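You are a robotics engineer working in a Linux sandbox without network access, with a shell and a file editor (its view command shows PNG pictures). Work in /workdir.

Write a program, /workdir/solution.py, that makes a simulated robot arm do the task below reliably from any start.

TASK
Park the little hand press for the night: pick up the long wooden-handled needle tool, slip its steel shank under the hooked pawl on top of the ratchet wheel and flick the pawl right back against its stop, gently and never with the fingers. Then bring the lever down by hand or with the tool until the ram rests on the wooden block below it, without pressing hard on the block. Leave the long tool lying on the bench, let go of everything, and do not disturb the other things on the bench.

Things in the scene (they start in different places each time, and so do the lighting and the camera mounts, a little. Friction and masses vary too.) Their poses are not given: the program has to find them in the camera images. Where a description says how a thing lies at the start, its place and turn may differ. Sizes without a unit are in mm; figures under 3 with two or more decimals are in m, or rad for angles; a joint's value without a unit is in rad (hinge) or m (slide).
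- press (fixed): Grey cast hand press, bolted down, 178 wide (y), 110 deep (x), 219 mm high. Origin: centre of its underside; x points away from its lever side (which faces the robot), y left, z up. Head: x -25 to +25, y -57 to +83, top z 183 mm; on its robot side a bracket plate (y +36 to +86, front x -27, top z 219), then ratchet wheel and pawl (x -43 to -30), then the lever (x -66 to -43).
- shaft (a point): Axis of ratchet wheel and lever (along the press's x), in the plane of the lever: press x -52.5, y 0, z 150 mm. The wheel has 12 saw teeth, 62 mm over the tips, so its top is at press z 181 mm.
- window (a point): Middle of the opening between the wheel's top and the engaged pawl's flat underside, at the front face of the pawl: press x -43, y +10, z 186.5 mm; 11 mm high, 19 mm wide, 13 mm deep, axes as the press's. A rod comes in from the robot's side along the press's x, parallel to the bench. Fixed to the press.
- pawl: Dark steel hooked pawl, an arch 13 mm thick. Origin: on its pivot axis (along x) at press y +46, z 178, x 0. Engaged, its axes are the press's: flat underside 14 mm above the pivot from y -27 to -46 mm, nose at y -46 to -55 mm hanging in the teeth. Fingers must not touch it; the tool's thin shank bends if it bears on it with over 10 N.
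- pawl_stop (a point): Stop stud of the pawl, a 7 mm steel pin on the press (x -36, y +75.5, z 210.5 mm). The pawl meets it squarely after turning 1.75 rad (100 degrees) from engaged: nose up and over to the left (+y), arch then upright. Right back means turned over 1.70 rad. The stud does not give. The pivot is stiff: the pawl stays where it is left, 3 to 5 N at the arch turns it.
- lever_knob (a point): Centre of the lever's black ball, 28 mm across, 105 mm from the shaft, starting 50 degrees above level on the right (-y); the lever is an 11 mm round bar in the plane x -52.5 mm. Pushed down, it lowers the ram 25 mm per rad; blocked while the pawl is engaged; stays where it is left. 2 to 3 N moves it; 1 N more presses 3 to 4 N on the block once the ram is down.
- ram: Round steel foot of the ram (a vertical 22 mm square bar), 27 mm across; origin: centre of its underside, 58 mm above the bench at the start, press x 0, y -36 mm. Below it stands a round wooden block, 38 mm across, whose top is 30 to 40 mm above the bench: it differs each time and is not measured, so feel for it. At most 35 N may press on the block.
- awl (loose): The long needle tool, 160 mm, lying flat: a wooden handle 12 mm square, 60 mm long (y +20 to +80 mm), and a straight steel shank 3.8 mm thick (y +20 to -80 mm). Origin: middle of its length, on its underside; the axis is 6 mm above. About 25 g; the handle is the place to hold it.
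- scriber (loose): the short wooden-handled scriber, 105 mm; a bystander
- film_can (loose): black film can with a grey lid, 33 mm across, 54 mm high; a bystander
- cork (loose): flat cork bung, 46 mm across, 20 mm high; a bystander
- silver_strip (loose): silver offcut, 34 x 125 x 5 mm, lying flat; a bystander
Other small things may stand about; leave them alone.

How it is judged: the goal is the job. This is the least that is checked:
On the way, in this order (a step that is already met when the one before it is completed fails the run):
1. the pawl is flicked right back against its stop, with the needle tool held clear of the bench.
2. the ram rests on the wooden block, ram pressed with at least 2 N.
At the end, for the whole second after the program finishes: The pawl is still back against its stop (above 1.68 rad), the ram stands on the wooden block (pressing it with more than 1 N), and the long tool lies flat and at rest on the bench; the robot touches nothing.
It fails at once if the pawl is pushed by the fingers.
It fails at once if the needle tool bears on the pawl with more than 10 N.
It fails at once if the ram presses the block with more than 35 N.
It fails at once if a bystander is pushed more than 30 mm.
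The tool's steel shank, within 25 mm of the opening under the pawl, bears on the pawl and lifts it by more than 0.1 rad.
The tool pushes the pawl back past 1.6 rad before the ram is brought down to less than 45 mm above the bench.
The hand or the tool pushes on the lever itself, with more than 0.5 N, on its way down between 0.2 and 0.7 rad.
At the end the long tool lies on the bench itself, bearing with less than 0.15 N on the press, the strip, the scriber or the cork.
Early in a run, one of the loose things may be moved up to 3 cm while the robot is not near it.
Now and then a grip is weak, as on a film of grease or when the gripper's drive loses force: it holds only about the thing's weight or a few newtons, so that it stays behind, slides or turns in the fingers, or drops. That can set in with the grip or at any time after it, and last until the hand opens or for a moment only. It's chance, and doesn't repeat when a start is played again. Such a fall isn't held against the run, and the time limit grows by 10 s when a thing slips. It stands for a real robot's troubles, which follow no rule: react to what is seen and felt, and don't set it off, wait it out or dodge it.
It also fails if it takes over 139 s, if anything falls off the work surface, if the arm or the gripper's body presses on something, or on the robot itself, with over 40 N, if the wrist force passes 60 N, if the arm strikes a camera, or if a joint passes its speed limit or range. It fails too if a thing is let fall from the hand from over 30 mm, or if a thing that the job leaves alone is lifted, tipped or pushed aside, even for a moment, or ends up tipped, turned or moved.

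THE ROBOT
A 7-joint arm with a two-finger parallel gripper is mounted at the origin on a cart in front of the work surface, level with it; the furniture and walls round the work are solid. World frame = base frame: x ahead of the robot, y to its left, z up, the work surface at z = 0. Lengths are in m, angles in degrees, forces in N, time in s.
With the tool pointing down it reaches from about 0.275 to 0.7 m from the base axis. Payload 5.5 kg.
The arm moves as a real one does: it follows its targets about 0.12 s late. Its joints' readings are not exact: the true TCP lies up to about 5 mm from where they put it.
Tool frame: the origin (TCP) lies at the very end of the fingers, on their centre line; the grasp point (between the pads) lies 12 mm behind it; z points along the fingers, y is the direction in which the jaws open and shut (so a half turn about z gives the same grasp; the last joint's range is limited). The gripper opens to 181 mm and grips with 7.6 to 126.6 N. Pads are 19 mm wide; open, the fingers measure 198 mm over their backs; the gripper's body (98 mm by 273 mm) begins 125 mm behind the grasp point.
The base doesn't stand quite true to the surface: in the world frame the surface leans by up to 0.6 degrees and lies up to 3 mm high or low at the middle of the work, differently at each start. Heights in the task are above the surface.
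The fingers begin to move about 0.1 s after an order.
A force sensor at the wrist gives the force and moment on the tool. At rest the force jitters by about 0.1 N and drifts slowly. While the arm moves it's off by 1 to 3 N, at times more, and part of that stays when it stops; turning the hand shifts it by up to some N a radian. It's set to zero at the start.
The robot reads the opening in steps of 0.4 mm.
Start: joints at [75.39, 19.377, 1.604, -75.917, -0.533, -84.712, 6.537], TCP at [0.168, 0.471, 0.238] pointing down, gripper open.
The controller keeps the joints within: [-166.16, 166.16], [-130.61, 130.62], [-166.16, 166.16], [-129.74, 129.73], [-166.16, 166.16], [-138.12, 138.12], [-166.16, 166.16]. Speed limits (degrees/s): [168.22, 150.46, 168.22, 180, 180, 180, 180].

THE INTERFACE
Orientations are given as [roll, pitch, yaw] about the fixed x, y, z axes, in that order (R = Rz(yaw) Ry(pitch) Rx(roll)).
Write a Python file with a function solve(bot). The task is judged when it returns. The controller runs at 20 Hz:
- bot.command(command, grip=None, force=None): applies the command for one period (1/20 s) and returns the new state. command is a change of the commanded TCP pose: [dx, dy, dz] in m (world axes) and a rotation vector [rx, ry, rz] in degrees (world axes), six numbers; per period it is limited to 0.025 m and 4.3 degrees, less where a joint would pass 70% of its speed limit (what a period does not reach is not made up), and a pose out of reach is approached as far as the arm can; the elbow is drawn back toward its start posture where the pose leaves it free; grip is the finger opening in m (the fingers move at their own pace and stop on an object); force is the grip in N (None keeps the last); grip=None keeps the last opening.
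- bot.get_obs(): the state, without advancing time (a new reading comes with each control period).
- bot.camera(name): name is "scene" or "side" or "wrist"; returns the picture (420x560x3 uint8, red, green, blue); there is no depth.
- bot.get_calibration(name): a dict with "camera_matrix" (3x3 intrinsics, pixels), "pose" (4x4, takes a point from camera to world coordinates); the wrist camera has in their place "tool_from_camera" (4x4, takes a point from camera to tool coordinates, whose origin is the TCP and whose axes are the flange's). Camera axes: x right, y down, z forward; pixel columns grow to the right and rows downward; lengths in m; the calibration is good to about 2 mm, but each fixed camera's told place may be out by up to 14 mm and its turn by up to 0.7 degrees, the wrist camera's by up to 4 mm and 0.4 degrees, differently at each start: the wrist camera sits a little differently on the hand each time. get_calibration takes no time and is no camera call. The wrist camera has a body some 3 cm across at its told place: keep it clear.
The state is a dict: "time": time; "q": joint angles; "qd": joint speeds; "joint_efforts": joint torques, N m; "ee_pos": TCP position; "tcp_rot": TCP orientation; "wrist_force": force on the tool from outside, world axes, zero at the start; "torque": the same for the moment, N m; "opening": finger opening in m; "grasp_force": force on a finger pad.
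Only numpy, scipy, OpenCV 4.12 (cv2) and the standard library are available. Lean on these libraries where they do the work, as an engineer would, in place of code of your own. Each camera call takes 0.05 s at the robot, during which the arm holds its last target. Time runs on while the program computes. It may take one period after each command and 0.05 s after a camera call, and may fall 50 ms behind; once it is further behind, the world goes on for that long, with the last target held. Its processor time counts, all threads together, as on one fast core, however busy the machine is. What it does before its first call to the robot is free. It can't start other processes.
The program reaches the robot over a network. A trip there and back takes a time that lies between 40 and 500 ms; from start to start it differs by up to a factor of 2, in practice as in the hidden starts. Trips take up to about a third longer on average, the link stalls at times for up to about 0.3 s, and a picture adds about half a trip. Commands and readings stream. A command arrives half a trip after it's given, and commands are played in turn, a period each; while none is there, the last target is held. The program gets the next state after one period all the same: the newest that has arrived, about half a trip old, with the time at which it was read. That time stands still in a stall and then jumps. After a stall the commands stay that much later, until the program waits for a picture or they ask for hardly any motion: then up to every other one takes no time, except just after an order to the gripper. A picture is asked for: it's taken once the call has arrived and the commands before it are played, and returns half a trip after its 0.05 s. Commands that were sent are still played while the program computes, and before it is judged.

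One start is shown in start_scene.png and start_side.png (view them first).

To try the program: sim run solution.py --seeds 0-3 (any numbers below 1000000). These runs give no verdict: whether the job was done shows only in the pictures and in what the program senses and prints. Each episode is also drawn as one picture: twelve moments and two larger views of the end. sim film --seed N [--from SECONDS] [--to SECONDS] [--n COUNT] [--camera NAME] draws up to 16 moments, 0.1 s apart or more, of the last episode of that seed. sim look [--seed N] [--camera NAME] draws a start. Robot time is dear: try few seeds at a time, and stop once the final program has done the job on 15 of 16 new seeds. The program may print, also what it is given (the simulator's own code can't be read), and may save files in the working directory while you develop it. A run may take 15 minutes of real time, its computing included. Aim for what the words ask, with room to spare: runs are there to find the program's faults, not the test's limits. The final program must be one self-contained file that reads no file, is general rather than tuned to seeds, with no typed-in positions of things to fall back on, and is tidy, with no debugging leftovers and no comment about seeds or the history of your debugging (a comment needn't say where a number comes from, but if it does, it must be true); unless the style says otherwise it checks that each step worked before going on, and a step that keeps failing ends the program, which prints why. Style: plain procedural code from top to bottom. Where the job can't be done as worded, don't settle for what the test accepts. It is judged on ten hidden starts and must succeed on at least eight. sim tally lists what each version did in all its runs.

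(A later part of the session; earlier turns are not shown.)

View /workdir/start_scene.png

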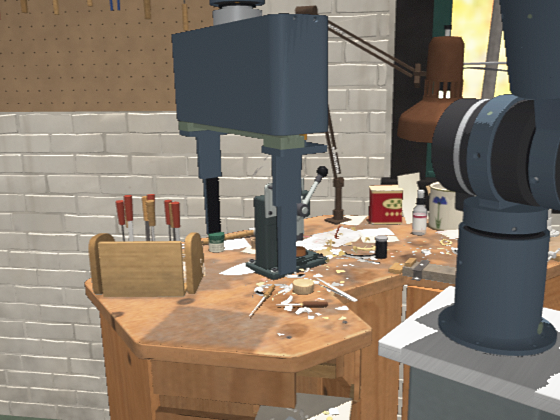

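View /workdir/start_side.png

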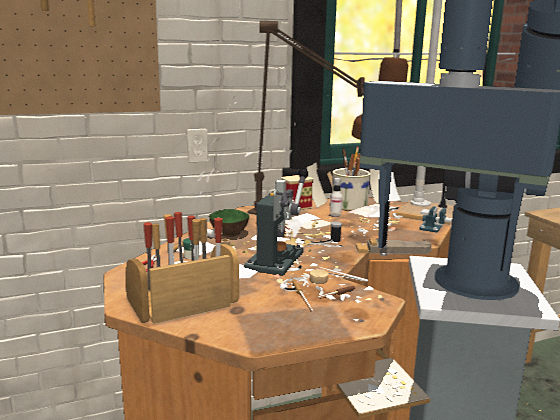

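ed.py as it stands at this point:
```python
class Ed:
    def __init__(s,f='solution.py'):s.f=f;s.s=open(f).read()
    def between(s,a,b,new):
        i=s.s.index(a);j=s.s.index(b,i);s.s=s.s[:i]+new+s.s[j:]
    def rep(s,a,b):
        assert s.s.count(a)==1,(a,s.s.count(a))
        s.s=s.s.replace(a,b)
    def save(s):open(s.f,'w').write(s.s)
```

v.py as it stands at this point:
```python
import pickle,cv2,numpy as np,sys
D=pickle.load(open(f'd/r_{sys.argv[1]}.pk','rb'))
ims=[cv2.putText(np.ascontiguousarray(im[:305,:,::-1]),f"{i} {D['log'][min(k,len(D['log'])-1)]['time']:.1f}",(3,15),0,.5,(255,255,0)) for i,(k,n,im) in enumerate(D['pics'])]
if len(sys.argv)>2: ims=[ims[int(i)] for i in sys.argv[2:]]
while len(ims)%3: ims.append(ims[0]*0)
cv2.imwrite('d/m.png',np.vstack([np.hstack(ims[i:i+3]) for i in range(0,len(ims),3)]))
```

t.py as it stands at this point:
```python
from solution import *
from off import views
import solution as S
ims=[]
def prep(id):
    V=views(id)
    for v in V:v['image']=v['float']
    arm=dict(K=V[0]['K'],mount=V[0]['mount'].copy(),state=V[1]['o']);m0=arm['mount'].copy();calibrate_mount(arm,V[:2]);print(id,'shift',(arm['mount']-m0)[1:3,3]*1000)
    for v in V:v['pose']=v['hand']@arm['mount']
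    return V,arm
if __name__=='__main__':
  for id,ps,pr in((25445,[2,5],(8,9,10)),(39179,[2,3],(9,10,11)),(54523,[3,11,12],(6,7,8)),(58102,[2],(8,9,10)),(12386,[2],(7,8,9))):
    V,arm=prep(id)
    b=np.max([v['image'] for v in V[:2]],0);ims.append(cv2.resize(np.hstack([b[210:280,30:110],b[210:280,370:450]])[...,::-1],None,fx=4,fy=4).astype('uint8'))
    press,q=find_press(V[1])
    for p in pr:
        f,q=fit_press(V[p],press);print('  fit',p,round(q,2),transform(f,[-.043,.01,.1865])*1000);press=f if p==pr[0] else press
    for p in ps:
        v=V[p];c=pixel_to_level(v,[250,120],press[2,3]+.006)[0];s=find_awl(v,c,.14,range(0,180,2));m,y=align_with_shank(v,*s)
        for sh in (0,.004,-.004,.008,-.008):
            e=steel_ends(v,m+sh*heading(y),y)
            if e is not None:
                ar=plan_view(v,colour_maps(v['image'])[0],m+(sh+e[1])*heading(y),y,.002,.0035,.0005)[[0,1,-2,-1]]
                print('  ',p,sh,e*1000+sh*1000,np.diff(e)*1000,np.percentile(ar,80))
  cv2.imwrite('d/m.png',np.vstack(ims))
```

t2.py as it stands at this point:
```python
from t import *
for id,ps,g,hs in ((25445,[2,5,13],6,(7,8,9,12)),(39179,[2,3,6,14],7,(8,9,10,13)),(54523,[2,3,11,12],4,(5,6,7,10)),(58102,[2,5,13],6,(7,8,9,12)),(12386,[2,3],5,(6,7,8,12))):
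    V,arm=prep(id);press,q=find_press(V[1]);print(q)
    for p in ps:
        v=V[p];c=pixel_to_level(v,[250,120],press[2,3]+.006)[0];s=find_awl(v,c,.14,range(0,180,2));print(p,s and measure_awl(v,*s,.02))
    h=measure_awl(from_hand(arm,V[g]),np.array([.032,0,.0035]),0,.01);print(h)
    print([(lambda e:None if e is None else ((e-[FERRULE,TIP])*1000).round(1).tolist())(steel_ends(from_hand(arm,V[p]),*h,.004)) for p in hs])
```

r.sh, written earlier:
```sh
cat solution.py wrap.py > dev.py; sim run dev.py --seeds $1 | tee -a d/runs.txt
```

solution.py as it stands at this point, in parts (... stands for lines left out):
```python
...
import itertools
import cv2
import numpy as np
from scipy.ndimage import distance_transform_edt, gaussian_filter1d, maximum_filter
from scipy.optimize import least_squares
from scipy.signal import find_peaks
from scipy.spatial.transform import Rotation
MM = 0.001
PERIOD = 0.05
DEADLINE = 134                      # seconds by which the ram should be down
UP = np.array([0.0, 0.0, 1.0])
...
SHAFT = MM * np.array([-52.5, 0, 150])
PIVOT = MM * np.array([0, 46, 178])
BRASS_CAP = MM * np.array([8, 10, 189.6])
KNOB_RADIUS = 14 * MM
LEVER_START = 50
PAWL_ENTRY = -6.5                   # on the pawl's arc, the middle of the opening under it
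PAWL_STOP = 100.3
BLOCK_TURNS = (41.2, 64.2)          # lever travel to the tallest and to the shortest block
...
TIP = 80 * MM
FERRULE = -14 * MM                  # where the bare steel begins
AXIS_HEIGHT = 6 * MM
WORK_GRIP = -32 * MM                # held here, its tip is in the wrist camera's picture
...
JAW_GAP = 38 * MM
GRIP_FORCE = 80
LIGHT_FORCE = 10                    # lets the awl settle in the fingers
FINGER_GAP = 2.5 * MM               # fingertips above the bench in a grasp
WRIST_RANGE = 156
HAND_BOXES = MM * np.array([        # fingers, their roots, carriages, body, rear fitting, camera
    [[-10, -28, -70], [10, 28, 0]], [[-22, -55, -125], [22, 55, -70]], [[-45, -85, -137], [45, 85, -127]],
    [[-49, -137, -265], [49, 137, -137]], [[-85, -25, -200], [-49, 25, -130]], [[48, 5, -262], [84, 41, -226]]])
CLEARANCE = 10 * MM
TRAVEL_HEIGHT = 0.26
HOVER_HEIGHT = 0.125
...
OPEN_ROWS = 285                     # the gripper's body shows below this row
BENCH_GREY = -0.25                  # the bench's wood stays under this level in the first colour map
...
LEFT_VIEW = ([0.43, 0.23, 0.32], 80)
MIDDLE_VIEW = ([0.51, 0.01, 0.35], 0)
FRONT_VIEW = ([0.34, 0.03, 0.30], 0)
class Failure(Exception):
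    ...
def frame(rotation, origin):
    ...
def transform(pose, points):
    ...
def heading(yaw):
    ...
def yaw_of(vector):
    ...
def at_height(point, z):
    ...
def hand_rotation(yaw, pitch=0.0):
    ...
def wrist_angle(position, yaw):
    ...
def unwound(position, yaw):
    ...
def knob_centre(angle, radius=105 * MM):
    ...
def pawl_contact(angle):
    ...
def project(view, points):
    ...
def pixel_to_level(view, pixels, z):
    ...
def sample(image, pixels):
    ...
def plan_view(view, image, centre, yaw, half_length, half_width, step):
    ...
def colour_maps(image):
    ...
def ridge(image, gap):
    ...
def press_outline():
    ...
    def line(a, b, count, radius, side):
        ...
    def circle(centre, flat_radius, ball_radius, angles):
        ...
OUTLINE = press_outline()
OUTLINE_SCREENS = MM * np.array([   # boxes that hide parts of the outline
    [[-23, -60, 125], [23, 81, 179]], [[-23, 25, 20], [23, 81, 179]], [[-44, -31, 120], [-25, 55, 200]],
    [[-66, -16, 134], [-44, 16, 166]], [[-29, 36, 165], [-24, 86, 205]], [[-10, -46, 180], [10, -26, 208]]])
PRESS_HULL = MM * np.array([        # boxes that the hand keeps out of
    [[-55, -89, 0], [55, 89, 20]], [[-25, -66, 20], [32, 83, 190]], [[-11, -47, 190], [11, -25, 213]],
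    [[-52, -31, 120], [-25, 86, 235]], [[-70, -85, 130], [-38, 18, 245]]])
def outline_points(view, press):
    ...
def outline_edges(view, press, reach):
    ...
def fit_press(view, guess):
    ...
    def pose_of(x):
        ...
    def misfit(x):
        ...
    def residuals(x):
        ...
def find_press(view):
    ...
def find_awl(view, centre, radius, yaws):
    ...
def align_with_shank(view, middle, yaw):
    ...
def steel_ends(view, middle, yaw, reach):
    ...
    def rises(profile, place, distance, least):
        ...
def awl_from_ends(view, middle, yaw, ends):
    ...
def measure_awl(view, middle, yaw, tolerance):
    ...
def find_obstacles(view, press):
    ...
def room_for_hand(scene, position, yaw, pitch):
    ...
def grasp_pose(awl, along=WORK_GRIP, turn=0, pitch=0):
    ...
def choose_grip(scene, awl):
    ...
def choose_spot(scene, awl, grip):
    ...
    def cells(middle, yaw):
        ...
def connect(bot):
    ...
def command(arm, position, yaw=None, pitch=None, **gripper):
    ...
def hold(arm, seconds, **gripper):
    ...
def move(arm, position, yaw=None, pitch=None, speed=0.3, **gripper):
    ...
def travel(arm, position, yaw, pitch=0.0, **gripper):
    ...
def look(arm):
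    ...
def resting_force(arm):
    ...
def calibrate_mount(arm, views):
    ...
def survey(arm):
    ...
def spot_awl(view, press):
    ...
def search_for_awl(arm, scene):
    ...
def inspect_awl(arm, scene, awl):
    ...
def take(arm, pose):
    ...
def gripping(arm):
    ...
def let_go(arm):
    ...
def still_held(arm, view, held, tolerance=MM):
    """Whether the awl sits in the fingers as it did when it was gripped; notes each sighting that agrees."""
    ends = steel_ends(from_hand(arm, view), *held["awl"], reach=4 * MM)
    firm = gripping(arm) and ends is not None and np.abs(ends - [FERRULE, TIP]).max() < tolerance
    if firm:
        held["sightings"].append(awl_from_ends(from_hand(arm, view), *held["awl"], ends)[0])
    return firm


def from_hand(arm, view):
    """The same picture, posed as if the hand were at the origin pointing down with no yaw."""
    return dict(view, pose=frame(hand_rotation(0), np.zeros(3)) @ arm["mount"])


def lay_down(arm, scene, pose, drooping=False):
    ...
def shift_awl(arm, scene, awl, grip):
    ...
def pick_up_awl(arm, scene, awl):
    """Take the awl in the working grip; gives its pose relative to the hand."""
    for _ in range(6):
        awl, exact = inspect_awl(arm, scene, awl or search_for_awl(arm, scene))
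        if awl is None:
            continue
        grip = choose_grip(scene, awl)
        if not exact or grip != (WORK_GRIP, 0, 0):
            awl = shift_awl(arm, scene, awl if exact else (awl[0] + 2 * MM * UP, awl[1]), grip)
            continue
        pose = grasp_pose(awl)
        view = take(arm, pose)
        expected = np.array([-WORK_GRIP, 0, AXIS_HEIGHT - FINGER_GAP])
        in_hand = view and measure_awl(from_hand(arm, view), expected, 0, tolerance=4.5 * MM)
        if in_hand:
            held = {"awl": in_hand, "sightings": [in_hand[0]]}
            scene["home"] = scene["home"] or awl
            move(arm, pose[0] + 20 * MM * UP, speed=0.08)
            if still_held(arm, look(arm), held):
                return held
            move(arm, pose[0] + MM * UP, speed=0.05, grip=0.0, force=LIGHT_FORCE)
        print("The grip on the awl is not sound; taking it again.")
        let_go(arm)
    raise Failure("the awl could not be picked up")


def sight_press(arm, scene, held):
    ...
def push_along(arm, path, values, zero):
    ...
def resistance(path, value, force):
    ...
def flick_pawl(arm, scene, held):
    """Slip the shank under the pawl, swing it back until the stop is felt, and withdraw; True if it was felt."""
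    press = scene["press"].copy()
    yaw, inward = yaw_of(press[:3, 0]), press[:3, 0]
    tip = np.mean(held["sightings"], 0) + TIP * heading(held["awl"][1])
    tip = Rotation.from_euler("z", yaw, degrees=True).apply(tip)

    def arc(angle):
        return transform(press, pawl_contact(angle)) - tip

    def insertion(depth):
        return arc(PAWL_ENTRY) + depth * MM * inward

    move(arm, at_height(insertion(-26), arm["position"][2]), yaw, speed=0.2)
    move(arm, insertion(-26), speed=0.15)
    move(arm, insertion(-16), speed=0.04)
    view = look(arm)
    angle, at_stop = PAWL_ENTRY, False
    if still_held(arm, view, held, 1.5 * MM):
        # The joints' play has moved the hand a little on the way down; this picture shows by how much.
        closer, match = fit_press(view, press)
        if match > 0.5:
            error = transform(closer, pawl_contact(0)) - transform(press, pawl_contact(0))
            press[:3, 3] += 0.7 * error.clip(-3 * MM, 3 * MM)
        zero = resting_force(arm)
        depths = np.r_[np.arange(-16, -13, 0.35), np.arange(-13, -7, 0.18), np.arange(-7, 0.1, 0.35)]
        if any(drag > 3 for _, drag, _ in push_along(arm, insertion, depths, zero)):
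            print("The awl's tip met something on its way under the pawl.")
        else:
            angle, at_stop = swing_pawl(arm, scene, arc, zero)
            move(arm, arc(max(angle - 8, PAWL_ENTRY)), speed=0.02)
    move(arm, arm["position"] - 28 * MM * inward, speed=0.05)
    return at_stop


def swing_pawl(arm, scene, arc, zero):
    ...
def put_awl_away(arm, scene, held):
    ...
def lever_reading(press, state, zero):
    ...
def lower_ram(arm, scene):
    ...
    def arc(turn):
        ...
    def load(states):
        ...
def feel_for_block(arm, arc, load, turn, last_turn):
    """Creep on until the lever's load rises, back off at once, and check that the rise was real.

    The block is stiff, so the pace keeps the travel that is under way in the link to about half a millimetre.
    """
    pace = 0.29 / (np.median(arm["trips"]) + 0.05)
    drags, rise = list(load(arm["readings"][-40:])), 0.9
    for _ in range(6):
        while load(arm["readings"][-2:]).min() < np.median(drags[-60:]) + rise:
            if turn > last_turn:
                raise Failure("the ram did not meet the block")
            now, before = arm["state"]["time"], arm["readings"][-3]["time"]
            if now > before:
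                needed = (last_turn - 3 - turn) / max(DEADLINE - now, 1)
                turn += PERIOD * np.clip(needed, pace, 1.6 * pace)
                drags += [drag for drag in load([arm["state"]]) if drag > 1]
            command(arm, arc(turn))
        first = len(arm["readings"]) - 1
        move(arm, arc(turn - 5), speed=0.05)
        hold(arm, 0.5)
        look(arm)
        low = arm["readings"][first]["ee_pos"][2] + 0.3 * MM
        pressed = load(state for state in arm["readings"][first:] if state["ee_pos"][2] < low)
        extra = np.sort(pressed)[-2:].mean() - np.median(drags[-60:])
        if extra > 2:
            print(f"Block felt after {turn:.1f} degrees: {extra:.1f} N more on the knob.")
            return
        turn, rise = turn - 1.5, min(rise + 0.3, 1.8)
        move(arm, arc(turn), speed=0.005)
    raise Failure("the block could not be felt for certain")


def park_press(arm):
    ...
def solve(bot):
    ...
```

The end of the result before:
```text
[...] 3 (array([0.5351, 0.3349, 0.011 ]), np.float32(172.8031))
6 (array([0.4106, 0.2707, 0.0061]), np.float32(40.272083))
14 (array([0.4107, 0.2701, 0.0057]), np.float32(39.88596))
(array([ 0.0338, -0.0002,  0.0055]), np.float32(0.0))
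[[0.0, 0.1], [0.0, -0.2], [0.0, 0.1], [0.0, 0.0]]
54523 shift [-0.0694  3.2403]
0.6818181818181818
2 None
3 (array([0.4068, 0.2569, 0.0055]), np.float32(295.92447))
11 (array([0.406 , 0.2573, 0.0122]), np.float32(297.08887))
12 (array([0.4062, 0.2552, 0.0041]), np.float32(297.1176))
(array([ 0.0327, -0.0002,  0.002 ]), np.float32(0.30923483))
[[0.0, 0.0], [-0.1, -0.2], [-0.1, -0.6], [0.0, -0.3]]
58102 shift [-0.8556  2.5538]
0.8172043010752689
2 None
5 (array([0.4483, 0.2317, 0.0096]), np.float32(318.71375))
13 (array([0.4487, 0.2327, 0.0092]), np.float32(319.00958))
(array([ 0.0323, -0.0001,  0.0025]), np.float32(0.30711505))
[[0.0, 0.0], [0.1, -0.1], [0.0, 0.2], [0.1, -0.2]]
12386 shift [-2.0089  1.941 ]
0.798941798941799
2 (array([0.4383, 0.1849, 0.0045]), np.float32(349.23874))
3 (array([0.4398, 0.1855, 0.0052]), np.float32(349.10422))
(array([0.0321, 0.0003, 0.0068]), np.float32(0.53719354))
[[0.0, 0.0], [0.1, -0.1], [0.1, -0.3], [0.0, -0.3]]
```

```bash
cd /workdir; python3 - <<'E'
from ed import Ed
e=Ed()
e.rep('np.abs(ends - [FERRULE, TIP]).max() < tolerance','(np.abs(ends - [FERRULE, TIP]) < [3 * MM, tolerance]).all()')
e.rep('np.mean(held["sightings"], 0) + TIP * heading(held["awl"][1])\n    tip = Rotation.from_euler("z", yaw, degrees=True).apply(tip)\n','''tip_offset(held, yaw)
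''')
e.rep('''def from_hand''','''def tip_offset(held, yaw):
    """From the fingertips to the awl's tip, by the sightings so far, with the hand at this yaw."""
    tip = np.median(held["sightings"], 0) + TIP * heading(held["awl"][1])
    return Rotation.from_euler("z", yaw, degrees=True).apply(tip)


def from_hand''')
e.rep('tolerance=4.5 * MM','tolerance=6.5 * MM')
e.rep('''    for _ in range(6):
        awl, exact''','''    poor_grips = 0
    for _ in range(7):
        awl, exact''')
e.rep('''        if not exact or grip != (WORK_GRIP, 0, 0):
''','''        if not exact or grip != (WORK_GRIP, 0, 0) or poor_grips == 2:
            poor_grips = 0
''')
e.rep('''taking it again.")
''','''taking it again.")
        poor_grips += 1
''')
e.save()
E
sh r.sh 15,16,18 || true
```

```text
seed 15: ran (129.78 s, 0.79 s of it while the program computed)
  peaks (forces smoothed over 0.04 s; joint_speed as a share of its limit): {'wrist_N': 14.6, 'joint_speed': 0.53}
  printed:
    id 79211
      [5.4 p1] find_press [527.9 -69.3  -2.5] -26.2 q0.71
      [5.4 p1] spot_awl [360.8 211.7   3.5] 202.0
      [5.4 p1] choose_grip ((-0.05, 180, 0), np.float64(0.092))
      [9.9 p2] measure_awl None
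      [14.0 p3] measure_awl [377.5 235.2   4.2] 203.5
      [14.0 p3] choose_grip ((-0.05, 180, 0), np.float64(0.065))
      [14.0 p3] choose_spot [430.5 271.    4.2] 0.0
      [20.1 p4] choose_grip ((-0.05, 180, 0), np.float64(0.065))
      [24.3 p5] measure_awl [378.6 235.7   7.3] 203.4
      [24.3 p5] choose_grip ((-0.05, 180, 0), np.float64(0.065))
      [24.3 p5] choose_spot [430.5 211.    7.3] 340.0
      [37.3 p7] choose_grip ((-0.032, 0, 0), np.float64(0.108))
      [42.2 p8] measure_awl [424.2 211.    5.4] 339.0
      [42.2 p8] choose_grip ((-0.032, 0, 0), np.float64(0.112))
      [46.4 p9] measure_awl [32.6 -0.2  5. ] -0.2
      [48.0 p10] still_held (True, array([0.1, 0. ]))
      [52.4 p11] still_held (True, array([0. , 0.2]))
      [52.4 p11] sight_press (True, array([529.6, -69. ,  -2.5]), '')
      [55.8 p12] still_held (True, array([ 0.2, -0.4]))
    Stop felt at 105.3 degrees: 7.2 N, against 2.7 N on the way.
        gap to pawl mm 5.8 max 7.3
      [73.4 p13] flick_pawl True
      [76.5 p14] still_held (True, array([0.3, 0.1]))
      [79.8 p14] choose_grip ((-0.032, 0, 0), np.float64(0.112))
      [82.1 p15] measure_awl [424.  210.2   5.4] 338.2
    Block felt after 60.7 degrees: 6.3 N more on the knob.
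      [127.3 p17] feel_for_block (np.float64(40.5), np.float64(1.3))
      [127.7 p17] lower_ram ('trip', np.float64(0.53))
    The press is parked.
seed 16: ran (73.61 s, 0.63 s of it while the program computed)
  peaks (forces smoothed over 0.04 s; joint_speed as a share of its limit): {'wrist_N': 12.41, 'joint_speed': 0.54}
  printed:
    id 62451
      [5.1 p1] find_press [462.7 109.7   2.1] 21.6 q0.74
      [5.1 p1] spot_awl [509.2 357.3   8.1] 178.0
      [5.1 p1] choose_grip ((-0.032, 0, 0), np.float64(0.014))
      [10.5 p2] measure_awl [506.2 348.3   6.5] 177.6
      [10.5 p2] choose_grip ((-0.032, 0, 0), np.float64(0.017))
      [14.5 p3] measure_awl [30.6 -0.1  4.8] 0.0
      [15.8 p4] still_held (True, array([0. , 0.1]))
      [20.9 p5] still_held (True, array([ 0. , -0.1]))
      [20.9 p5] sight_press (True, array([464.1, 111.3,   3.1]), '')
      [23.9 p6] still_held (True, array([ 0. , -0.2]))
    Stop felt at 105.0 degrees: 6.1 N, against 2.5 N on the way.
        gap to pawl mm 4.1 max 6.3
      [41.1 p7] flick_pawl True
      [45.5 p8] still_held (True, array([ 0. , -0.1]))
      [48.8 p8] choose_grip ((-0.032, 0, 0), np.float64(0.017))
      [50.9 p9] measure_awl [508.7 349.3   8.8] 177.6
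    Block felt after 46.1 degrees: 6.0 N more on the knob.
      [71.3 p11] feel_for_block (np.float64(40.5), np.float64(1.2))
      [71.7 p11] lower_ram ('trip', np.float64(0.36))
    The press is parked.
seed 18: ran (118.73 s, 0.87 s of it while the program computed)
  peaks (forces smoothed over 0.04 s; joint_speed as a share of its limit): {'wrist_N': 13.87, 'joint_speed': 0.42}
  printed:
    id 23381
      [5.2 p1] find_press [540.3  19.9   2.4] -22.0 q0.73
      [5.2 p1] spot_awl [490.7 215.8   8.4] 128.0
      [5.2 p1] choose_grip ((-0.032, 0, -25), np.float64(0.016))
      [9.8 p2] measure_awl None
      [12.4 p3] measure_awl [495.1 249.2  11.5] 128.4
      [12.4 p3] choose_grip ((-0.032, 0, -25), np.float64(0.027))
      [12.4 p3] choose_spot [430.3 270.7  11.5] 20.0
      [18.5 p4] choose_grip ((-0.032, 0, -25), np.float64(0.027))
      [21.5 p5] measure_awl [494.2 254.4  12. ] 128.4
      [21.5 p5] choose_grip ((-0.032, 0, -12), np.float64(0.015))
      [21.5 p5] choose_spot [430.3 270.7  12. ] 20.0
      [27.5 p6] choose_grip ((-0.032, 0, -12), np.float64(0.015))
      [30.0 p7] measure_awl [495.  255.7   9.7] 128.4
      [30.0 p7] choose_grip ((-0.032, 0, -12), np.float64(0.016))
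      [30.0 p7] choose_spot [430.3 270.7   9.7] 20.0
      [35.4 p8] choose_grip ((-0.032, 0, -12), np.float64(0.016))
      [38.0 p9] measure_awl [495.4 257.   10.1] 128.1
      [38.0 p9] choose_grip ((-0.032, 0, -12), np.float64(0.017))
      [38.0 p9] choose_spot [430.3 270.7  10.1] 20.0
      [49.9 p11] choose_grip ((-0.032, 0, 0), np.float64(0.041))
      [52.4 p12] measure_awl [429.  269.    8.6] 19.8
      [52.4 p12] choose_grip ((-0.032, 0, 0), np.float64(0.04))
      [56.2 p13] measure_awl [33.  -0.3  3.2] -0.2
      [57.6 p14] still_held (True, array([0. , 0.1]))
      [61.4 p15] still_held (True, array([ 0. , -0.1]))
      [61.4 p15] sight_press (True, array([542.2,  21.7,   3.8]), '')
      [64.3 p16] still_held (True, array([ 0. , -0.9]))
    Stop felt at 105.1 degrees: 5.6 N, against 2.4 N on the way.
        gap to pawl mm 4.8 max 6.0
      [81.7 p17] flick_pawl True
      [84.4 p18] still_held (True, array([ 0.1, -0.1]))
      [87.7 p18] choose_grip ((-0.032, 0, 0), np.float64(0.04))
      [89.8 p19] measure_awl [429.6 268.1   9. ] 19.8
    Block felt after 51.6 degrees: 6.6 N more on the knob.
      [116.4 p21] feel_for_block (np.float64(40.7), np.float64(1.4))
      [116.8 p21] lower_ram ('trip', np.float64(0.33))
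    The press is parked.
seed 15 drawn, picture: /workdir/pics/film_25_15.png
seed 16 drawn, picture: /workdir/pics/film_25_16.png
seed 18 drawn, picture: /workdir/pics/film_25_18.png
3 run
```

```bash
cd /workdir; python3 v.py 79211 2 3 4 5 6 7; mv d/m.png d/m1.png;  python3 v.py 23381 2 3 4 5 6 7 8 10 11; python3 -c "
import cv2,numpy as np,pickle
np.set_printoptions(precision=2,suppress=True,linewidth=170)
cv2.imwrite('d/m.png',np.vstack([cv2.imread(f'd/m{k}.png') for k in ('1','')]))
for id,ps in ((79211,(4,6,9)),(23381,(4,6,8,10,13))):
  D=pickle.load(open(f'd/r_{id}.pk','rb'))
  for p in ps:
    k=D['pics'][p][0];print(id,p,[(round(o['opening']*1000,1),round(o['grasp_force'])) for o in D['log'][k-14:k+14:2]],D['log'][k]['ee_pos']*1000)
for id in (79211,62451,23381):
  L=pickle.load(open(f'd/r_{id}.pk','rb'))['log'];k=max(i for i,o in enumerate(L) if o['fn'][2]=='feel_for_block' and o['fn'][1]=='command')
  print(id)
  for o in L[k-8:k+16]:print(round(o['time'],2),o['cp']*1000,o['ee_pos']*1000,o['wrist_force']-L[-1]['wrist_force'])
"
```

View /workdir/d/m.png

```text
79211 4 [(38.0, 0), (37.6, 0), (22.7, 0), (11.7, 10), (11.7, 10), (12.1, 3), (12.1, 2), (12.1, 2), (12.1, 2), (12.1, 2), (12.1, 2), (12.1, 2), (12.1, 2), (12.1, 2)] [423.07 255.26   1.97]
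79211 6 [(38.0, 0), (34.4, 0), (34.4, 0), (11.7, 10), (11.7, 10), (11.7, 10), (11.7, 10), (10.7, 80), (10.7, 80), (10.7, 80), (10.7, 80), (10.7, 80), (10.7, 80), (10.7, 80)] [423.47 255.09   4.16]
79211 9 [(38.0, 0), (36.6, 0), (29.1, 0), (11.7, 12), (11.7, 10), (11.7, 10), (11.7, 10), (11.0, 80), (11.0, 80), (11.0, 80), (11.0, 80), (11.0, 80), (11.0, 80), (11.0, 80)] [394.27 222.66   3.34]
23381 4 [(30.5, 0), (19.5, 0), (11.4, 10), (11.4, 10), (11.4, 10), (11.4, 10), (11.0, 18), (11.0, 18), (11.0, 18), (11.0, 18), (11.0, 18), (12.1, 0), (29.5, 0), (36.9, 0)] [514.91 224.07  13.44]
23381 6 [(21.3, 0), (11.7, 10), (11.7, 10), (11.7, 7), (11.7, 5), (11.7, 5), (11.7, 5), (11.7, 5), (11.7, 5), (11.7, 5), (11.7, 5), (12.1, 0), (27.0, 0), (33.4, 0)] [514.27 229.72  11.93]
23381 8 [(24.5, 0), (11.7, 10), (11.7, 10), (11.7, 10), (11.7, 10), (11.7, 10), (11.7, 16), (11.7, 16), (11.7, 16), (11.7, 16), (11.7, 16), (11.7, 16), (17.8, 0), (33.4, 0)] [514.6  230.65   9.24]
23381 10 [(19.5, 0), (11.7, 10), (11.7, 10), (11.7, 10), (11.7, 10), (11.7, 10), (10.7, 80), (10.7, 80), (10.7, 80), (10.7, 80), (10.7, 80), (10.7, 80), (10.7, 80), (10.7, 80)] [514.88 231.99   9.62]
23381 13 [(24.5, 0), (11.7, 10), (11.7, 10), (11.7, 10), (11.7, 10), (11.0, 80), (11.0, 80), (11.0, 80), (11.0, 80), (11.0, 80), (11.0, 80), (11.0, 80), (11.0, 80), (11.0, 80)] [397.87 257.29   5.6 ]
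79211
124.72 [ 438.66 -135.02  139.49] [ 438.79 -135.    140.72] [ 0.17 -1.28  3.8 ]
124.77 [ 438.66 -135.01  139.43] [ 438.77 -134.95  140.65] [ 0.12 -1.12  3.81]
124.82 [ 438.67 -135.    139.37] [ 438.77 -134.99  140.6 ] [ 0.23 -1.23  3.8 ]
124.88 [ 438.67 -134.99  139.31] [ 438.77 -134.99  140.57] [ 0.23 -1.16  3.84]
124.92 [ 438.68 -134.98  139.25] [ 438.78 -134.97  140.49] [ 0.22 -1.31  3.97]
124.97 [ 438.68 -134.97  139.2 ] [ 438.78 -134.99  140.42] [ 0.19 -1.32  3.92]
125.03 [ 438.69 -134.96  139.14] [ 438.8  -134.97  140.35] [ 0.32 -1.38  4.68]
125.08 [ 438.69 -134.95  139.08] [ 438.78 -134.97  140.29] [ 0.12 -1.28  5.13]
125.15 [ 438.7  -134.94  139.02] [ 438.77 -134.99  140.23] [ 0.07 -1.23  5.69]
125.2 [ 438.68 -134.98  139.33] [ 438.78 -134.98  140.19] [ 0.02 -1.16  6.39]
125.25 [ 438.6  -135.15  140.46] [ 438.78 -134.98  140.15] [ 0.08 -1.34  6.83]
125.28 [ 438.46 -135.43  142.41] [ 438.77 -134.99  140.12] [ 0.18 -1.33  6.97]
125.33 [ 438.3  -135.75  144.67] [ 438.77 -135.01  140.1 ] [ 0.16 -1.26  7.49]
125.38 [ 438.16 -136.03  146.62] [ 438.77 -135.    140.05] [-0.02 -1.23  7.91]
125.46 [ 438.08 -136.19  147.75] [ 438.77 -135.    139.99] [-0.04 -1.21  8.76]
125.51 [ 438.05 -136.24  148.07] [ 438.78 -135.01  139.96] [ 0.03 -1.3   9.11]
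125.56 [ 438.05 -136.24  148.07] [ 438.77 -135.01  139.9 ] [-0.12 -1.29  9.65]
125.61 [ 438.05 -136.24  148.07] [ 438.78 -135.    139.89] [-0.07 -1.35 10.12]
125.66 [ 438.05 -136.24  148.07] [ 438.78 -135.01  139.86] [-0.11 -1.27 10.48]
125.71 [ 438.05 -136.24  148.07] [ 438.78 -135.01  139.84] [ 0.06 -1.18 10.59]
125.76 [ 438.05 -136.24  148.07] [ 438.8  -135.    139.85] [-0.03 -1.11 10.53]
125.81 [ 438.05 -136.24  148.07] [ 438.79 -135.02  139.86] [-0.02 -1.19 10.63]
125.85 [ 438.05 -136.24  148.07] [ 438.77 -135.03  139.85] [ 0.21 -1.09 10.54]
125.9 [ 438.05 -136.24  148.07] [ 438.46 -135.06  139.96] [6.37 0.19 9.54]
62451
69.05 [452.19  -0.45 173.12] [452.35  -0.09 174.18] [ 0.64 -1.27  4.58]
69.1 [452.19  -0.45 173.05] [452.37  -0.16 174.12] [ 0.54 -0.75  4.33]
69.15 [452.19  -0.46 172.99] [452.38  -0.24 174.04] [ 0.31 -0.23  4.24]
69.2 [452.19  -0.46 172.92] [452.41  -0.24 173.97] [0.39 0.   4.25]
69.25 [452.2   -0.47 172.86] [452.41  -0.25 173.9 ] [ 0.44 -0.11  4.45]
69.29 [452.2   -0.47 172.79] [452.39  -0.25 173.84] [ 0.52 -0.18  4.72]
69.34 [452.2   -0.47 172.72] [452.39  -0.24 173.78] [ 0.59 -0.26  5.26]
69.38 [452.2   -0.48 172.66] [452.38  -0.25 173.75] [ 0.55 -0.49  5.6 ]
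69.42 [452.2   -0.48 172.59] [452.39  -0.24 173.71] [ 0.58 -0.57  6.16]
69.47 [452.19  -0.45 172.91] [452.39  -0.24 173.64] [ 0.7  -0.59  6.83]
69.55 [452.14  -0.34 174.05] [452.37  -0.25 173.57] [ 0.59 -0.88  7.66]
69.61 [452.05  -0.14 176.01] [452.38  -0.23 173.51] [ 0.46 -0.98  8.29]
69.66 [451.95   0.09 178.28] [452.37  -0.25 173.46] [ 0.48 -1.19  8.96]
69.71 [451.86   0.29 180.25] [452.45  -0.31 173.47] [-0.3  -0.15  8.77]
69.76 [451.81   0.41 181.38] [452.46  -0.33 173.43] [-0.73  0.12  9.36]
69.81 [451.79   0.44 181.7 ] [452.46  -0.31 173.37] [-0.67 -0.09 10.04]
69.86 [451.79   0.44 181.7 ] [452.46  -0.34 173.33] [-0.49 -0.05 10.6 ]
69.91 [451.79   0.44 181.7 ] [452.47  -0.32 173.33] [-0.68 -0.24 10.56]
69.96 [451.79   0.44 181.7 ] [452.45  -0.33 173.34] [-0.63 -0.02 10.5 ]
69.98 [451.79   0.44 181.7 ] [452.45  -0.31 173.32] [-0.67 -0.12 10.52]
70.03 [451.79   0.44 181.7 ] [452.31  -0.42 173.36] [2.23 1.55 9.83]
70.1 [451.79   0.44 181.7 ] [450.83  -1.08 173.54] [4.03 3.22 2.82]
70.15 [451.79   0.44 181.7 ] [449.9   -1.51 174.55] [3.32 5.6  2.76]
70.2 [451.79   0.44 181.7 ] [449.51  -1.89 176.34] [-0.01  0.15  0.93]
23381
114.25 [453.73 -51.22 161.99] [453.8  -51.09 163.08] [ 0.63 -2.46  2.75]
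114.28 [453.73 -51.22 161.92] [453.81 -51.08 163.04] [ 0.4  -2.43  2.88]
114.33 [453.73 -51.22 161.85] [453.76 -50.94 162.93] [ 0.6  -3.01  2.57]
114.4 [453.73 -51.21 161.78] [453.74 -50.8  162.81] [ 0.55 -2.97  2.79]
114.45 [453.73 -51.21 161.71] [453.75 -50.82 162.76] [ 0.42 -3.03  3.04]
114.5 [453.74 -51.21 161.64] [453.75 -50.79 162.72] [ 0.31 -3.25  3.42]
114.55 [453.74 -51.21 161.57] [453.74 -50.79 162.69] [ 0.35 -3.32  3.73]
114.6 [453.74 -51.21 161.5 ] [453.75 -50.81 162.66] [ 0.34 -3.18  4.17]
114.64 [453.74 -51.2  161.43] [453.77 -50.79 162.64] [ 0.16 -3.46  4.41]
114.68 [453.74 -51.2  161.74] [453.77 -50.81 162.53] [ 0.4  -3.58  5.48]
114.73 [453.73 -51.19 162.89] [453.73 -50.93 162.42] [ 0.69 -2.01  6.62]
114.78 [453.7  -51.18 164.86] [453.76 -51.05 162.32] [ 0.36 -0.22  7.39]
114.78 [453.67 -51.16 167.15] [453.76 -51.05 162.32] [ 0.36 -0.22  7.39]
114.83 [453.65 -51.14 169.12] [453.79 -51.08 162.27] [0.   0.23 8.22]
114.88 [453.64 -51.13 170.27] [453.8  -51.08 162.24] [-0.3   0.11  8.72]
114.99 [453.63 -51.13 170.59] [453.85 -51.06 162.18] [-0.99 -0.1   9.42]
115.05 [453.63 -51.13 170.59] [453.87 -51.06 162.17] [-1.18 -0.16  9.68]
115.09 [453.63 -51.13 170.59] [453.86 -51.1  162.17] [-1.14 -0.21  9.61]
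115.13 [453.63 -51.13 170.59] [453.87 -51.08 162.16] [-1.16 -0.25  9.66]
115.19 [453.63 -51.13 170.59] [453.86 -51.07 162.17] [-1.14 -0.25  9.68]
115.24 [453.63 -51.13 170.59] [453.64 -51.13 162.24] [2.48 1.46 8.42]
115.28 [453.63 -51.13 170.59] [453.31 -51.2  162.37] [8.36 3.73 6.91]
115.32 [453.63 -51.13 170.59] [453.14 -51.25 162.62] [11.87  4.64  3.19]
115.4 [453.63 -51.13 170.59] [450.93 -52.05 164.2 ] [-0.02  0.11  0.62]
```

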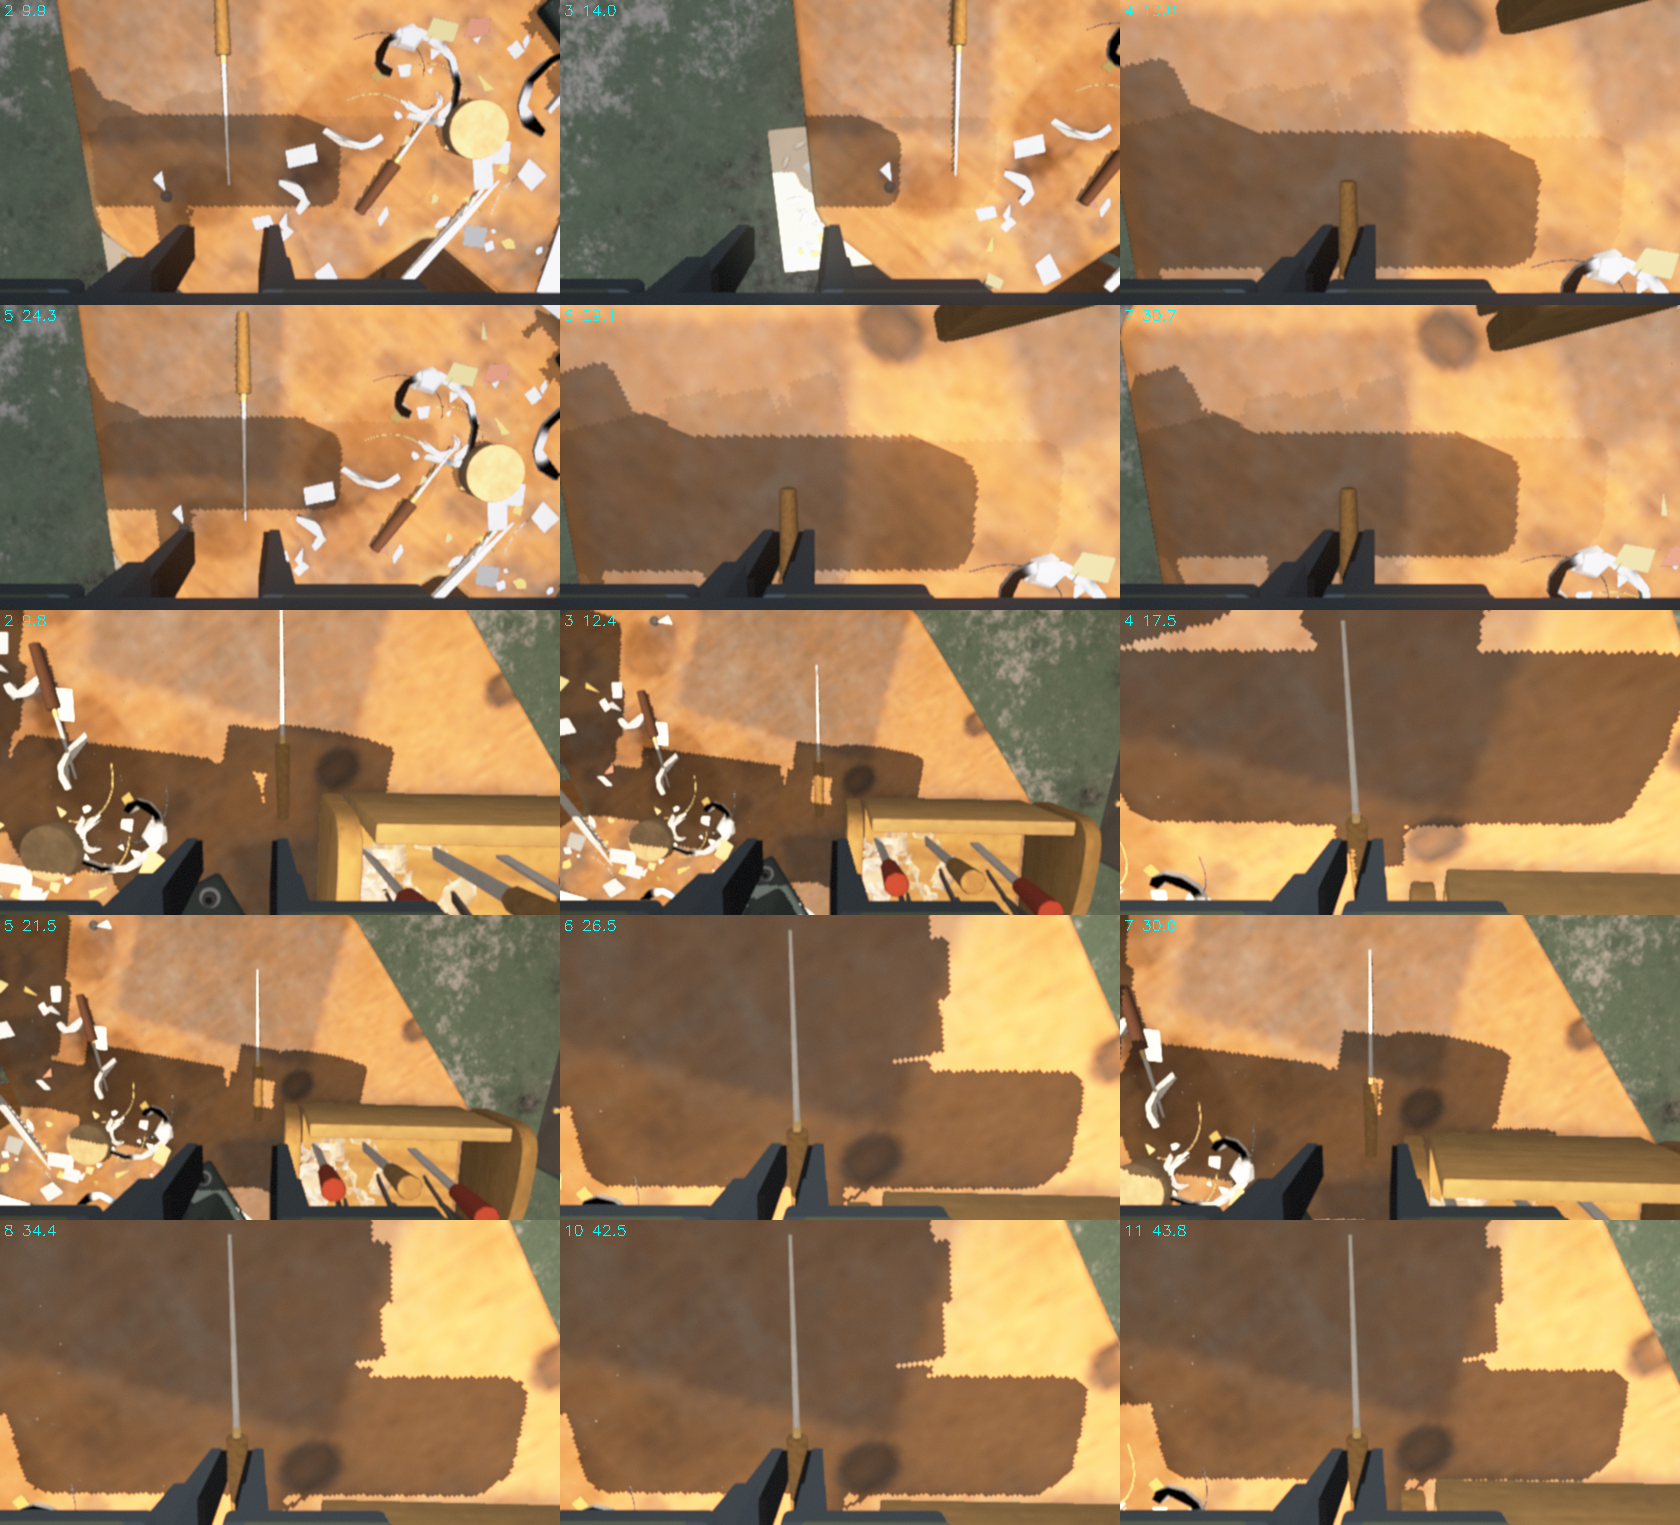

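```bash
cd /workdir; cat > t2.py <<'E'
from t import *
V,arm=prep(79211);v=V[2];press,q=find_press(V[1])
a=(np.array([.3608,.2117,.0035]),202)
s=find_awl(v,a[0],.135,a[1]+np.arange(-30,31,1.5));print(s,project(v,s[0]))
maps=cv2.merge(colour_maps(v["image"][:285])[:2])
grey,yellow=cv2.split(cv2.blur(plan_view(v,maps,a[0],203,.135,.135,.0015),(5,1)))
steel=np.clip(ridge(grey,3)/.12,0,1);pale=np.clip(ridge(cv2.blur(yellow,(1,3)),6)/.06,-.5,1);warm=np.clip(ridge(-cv2.blur(grey,(1,3)),6)/.1,0,1)
cv2.imwrite('d/m.png',cv2.resize(np.hstack([grey*.6+.9,yellow*2+.3,steel,pale,warm]).clip(0,1)*255,None,fx=2,fy=2))
E
python3 t2.py
```

View /workdir/d/m.png

```text
79211 shift [3.6625 3.5403]
(array([0.3023, 0.3323, 0.0035]), np.float64(211.0)) [ 72.2578 125.5755]
[ WARN:0@0.865] global loadsave.cpp:1063 imwrite_ Unsupported depth image for selected encoder is fallbacked to CV_8U.
```

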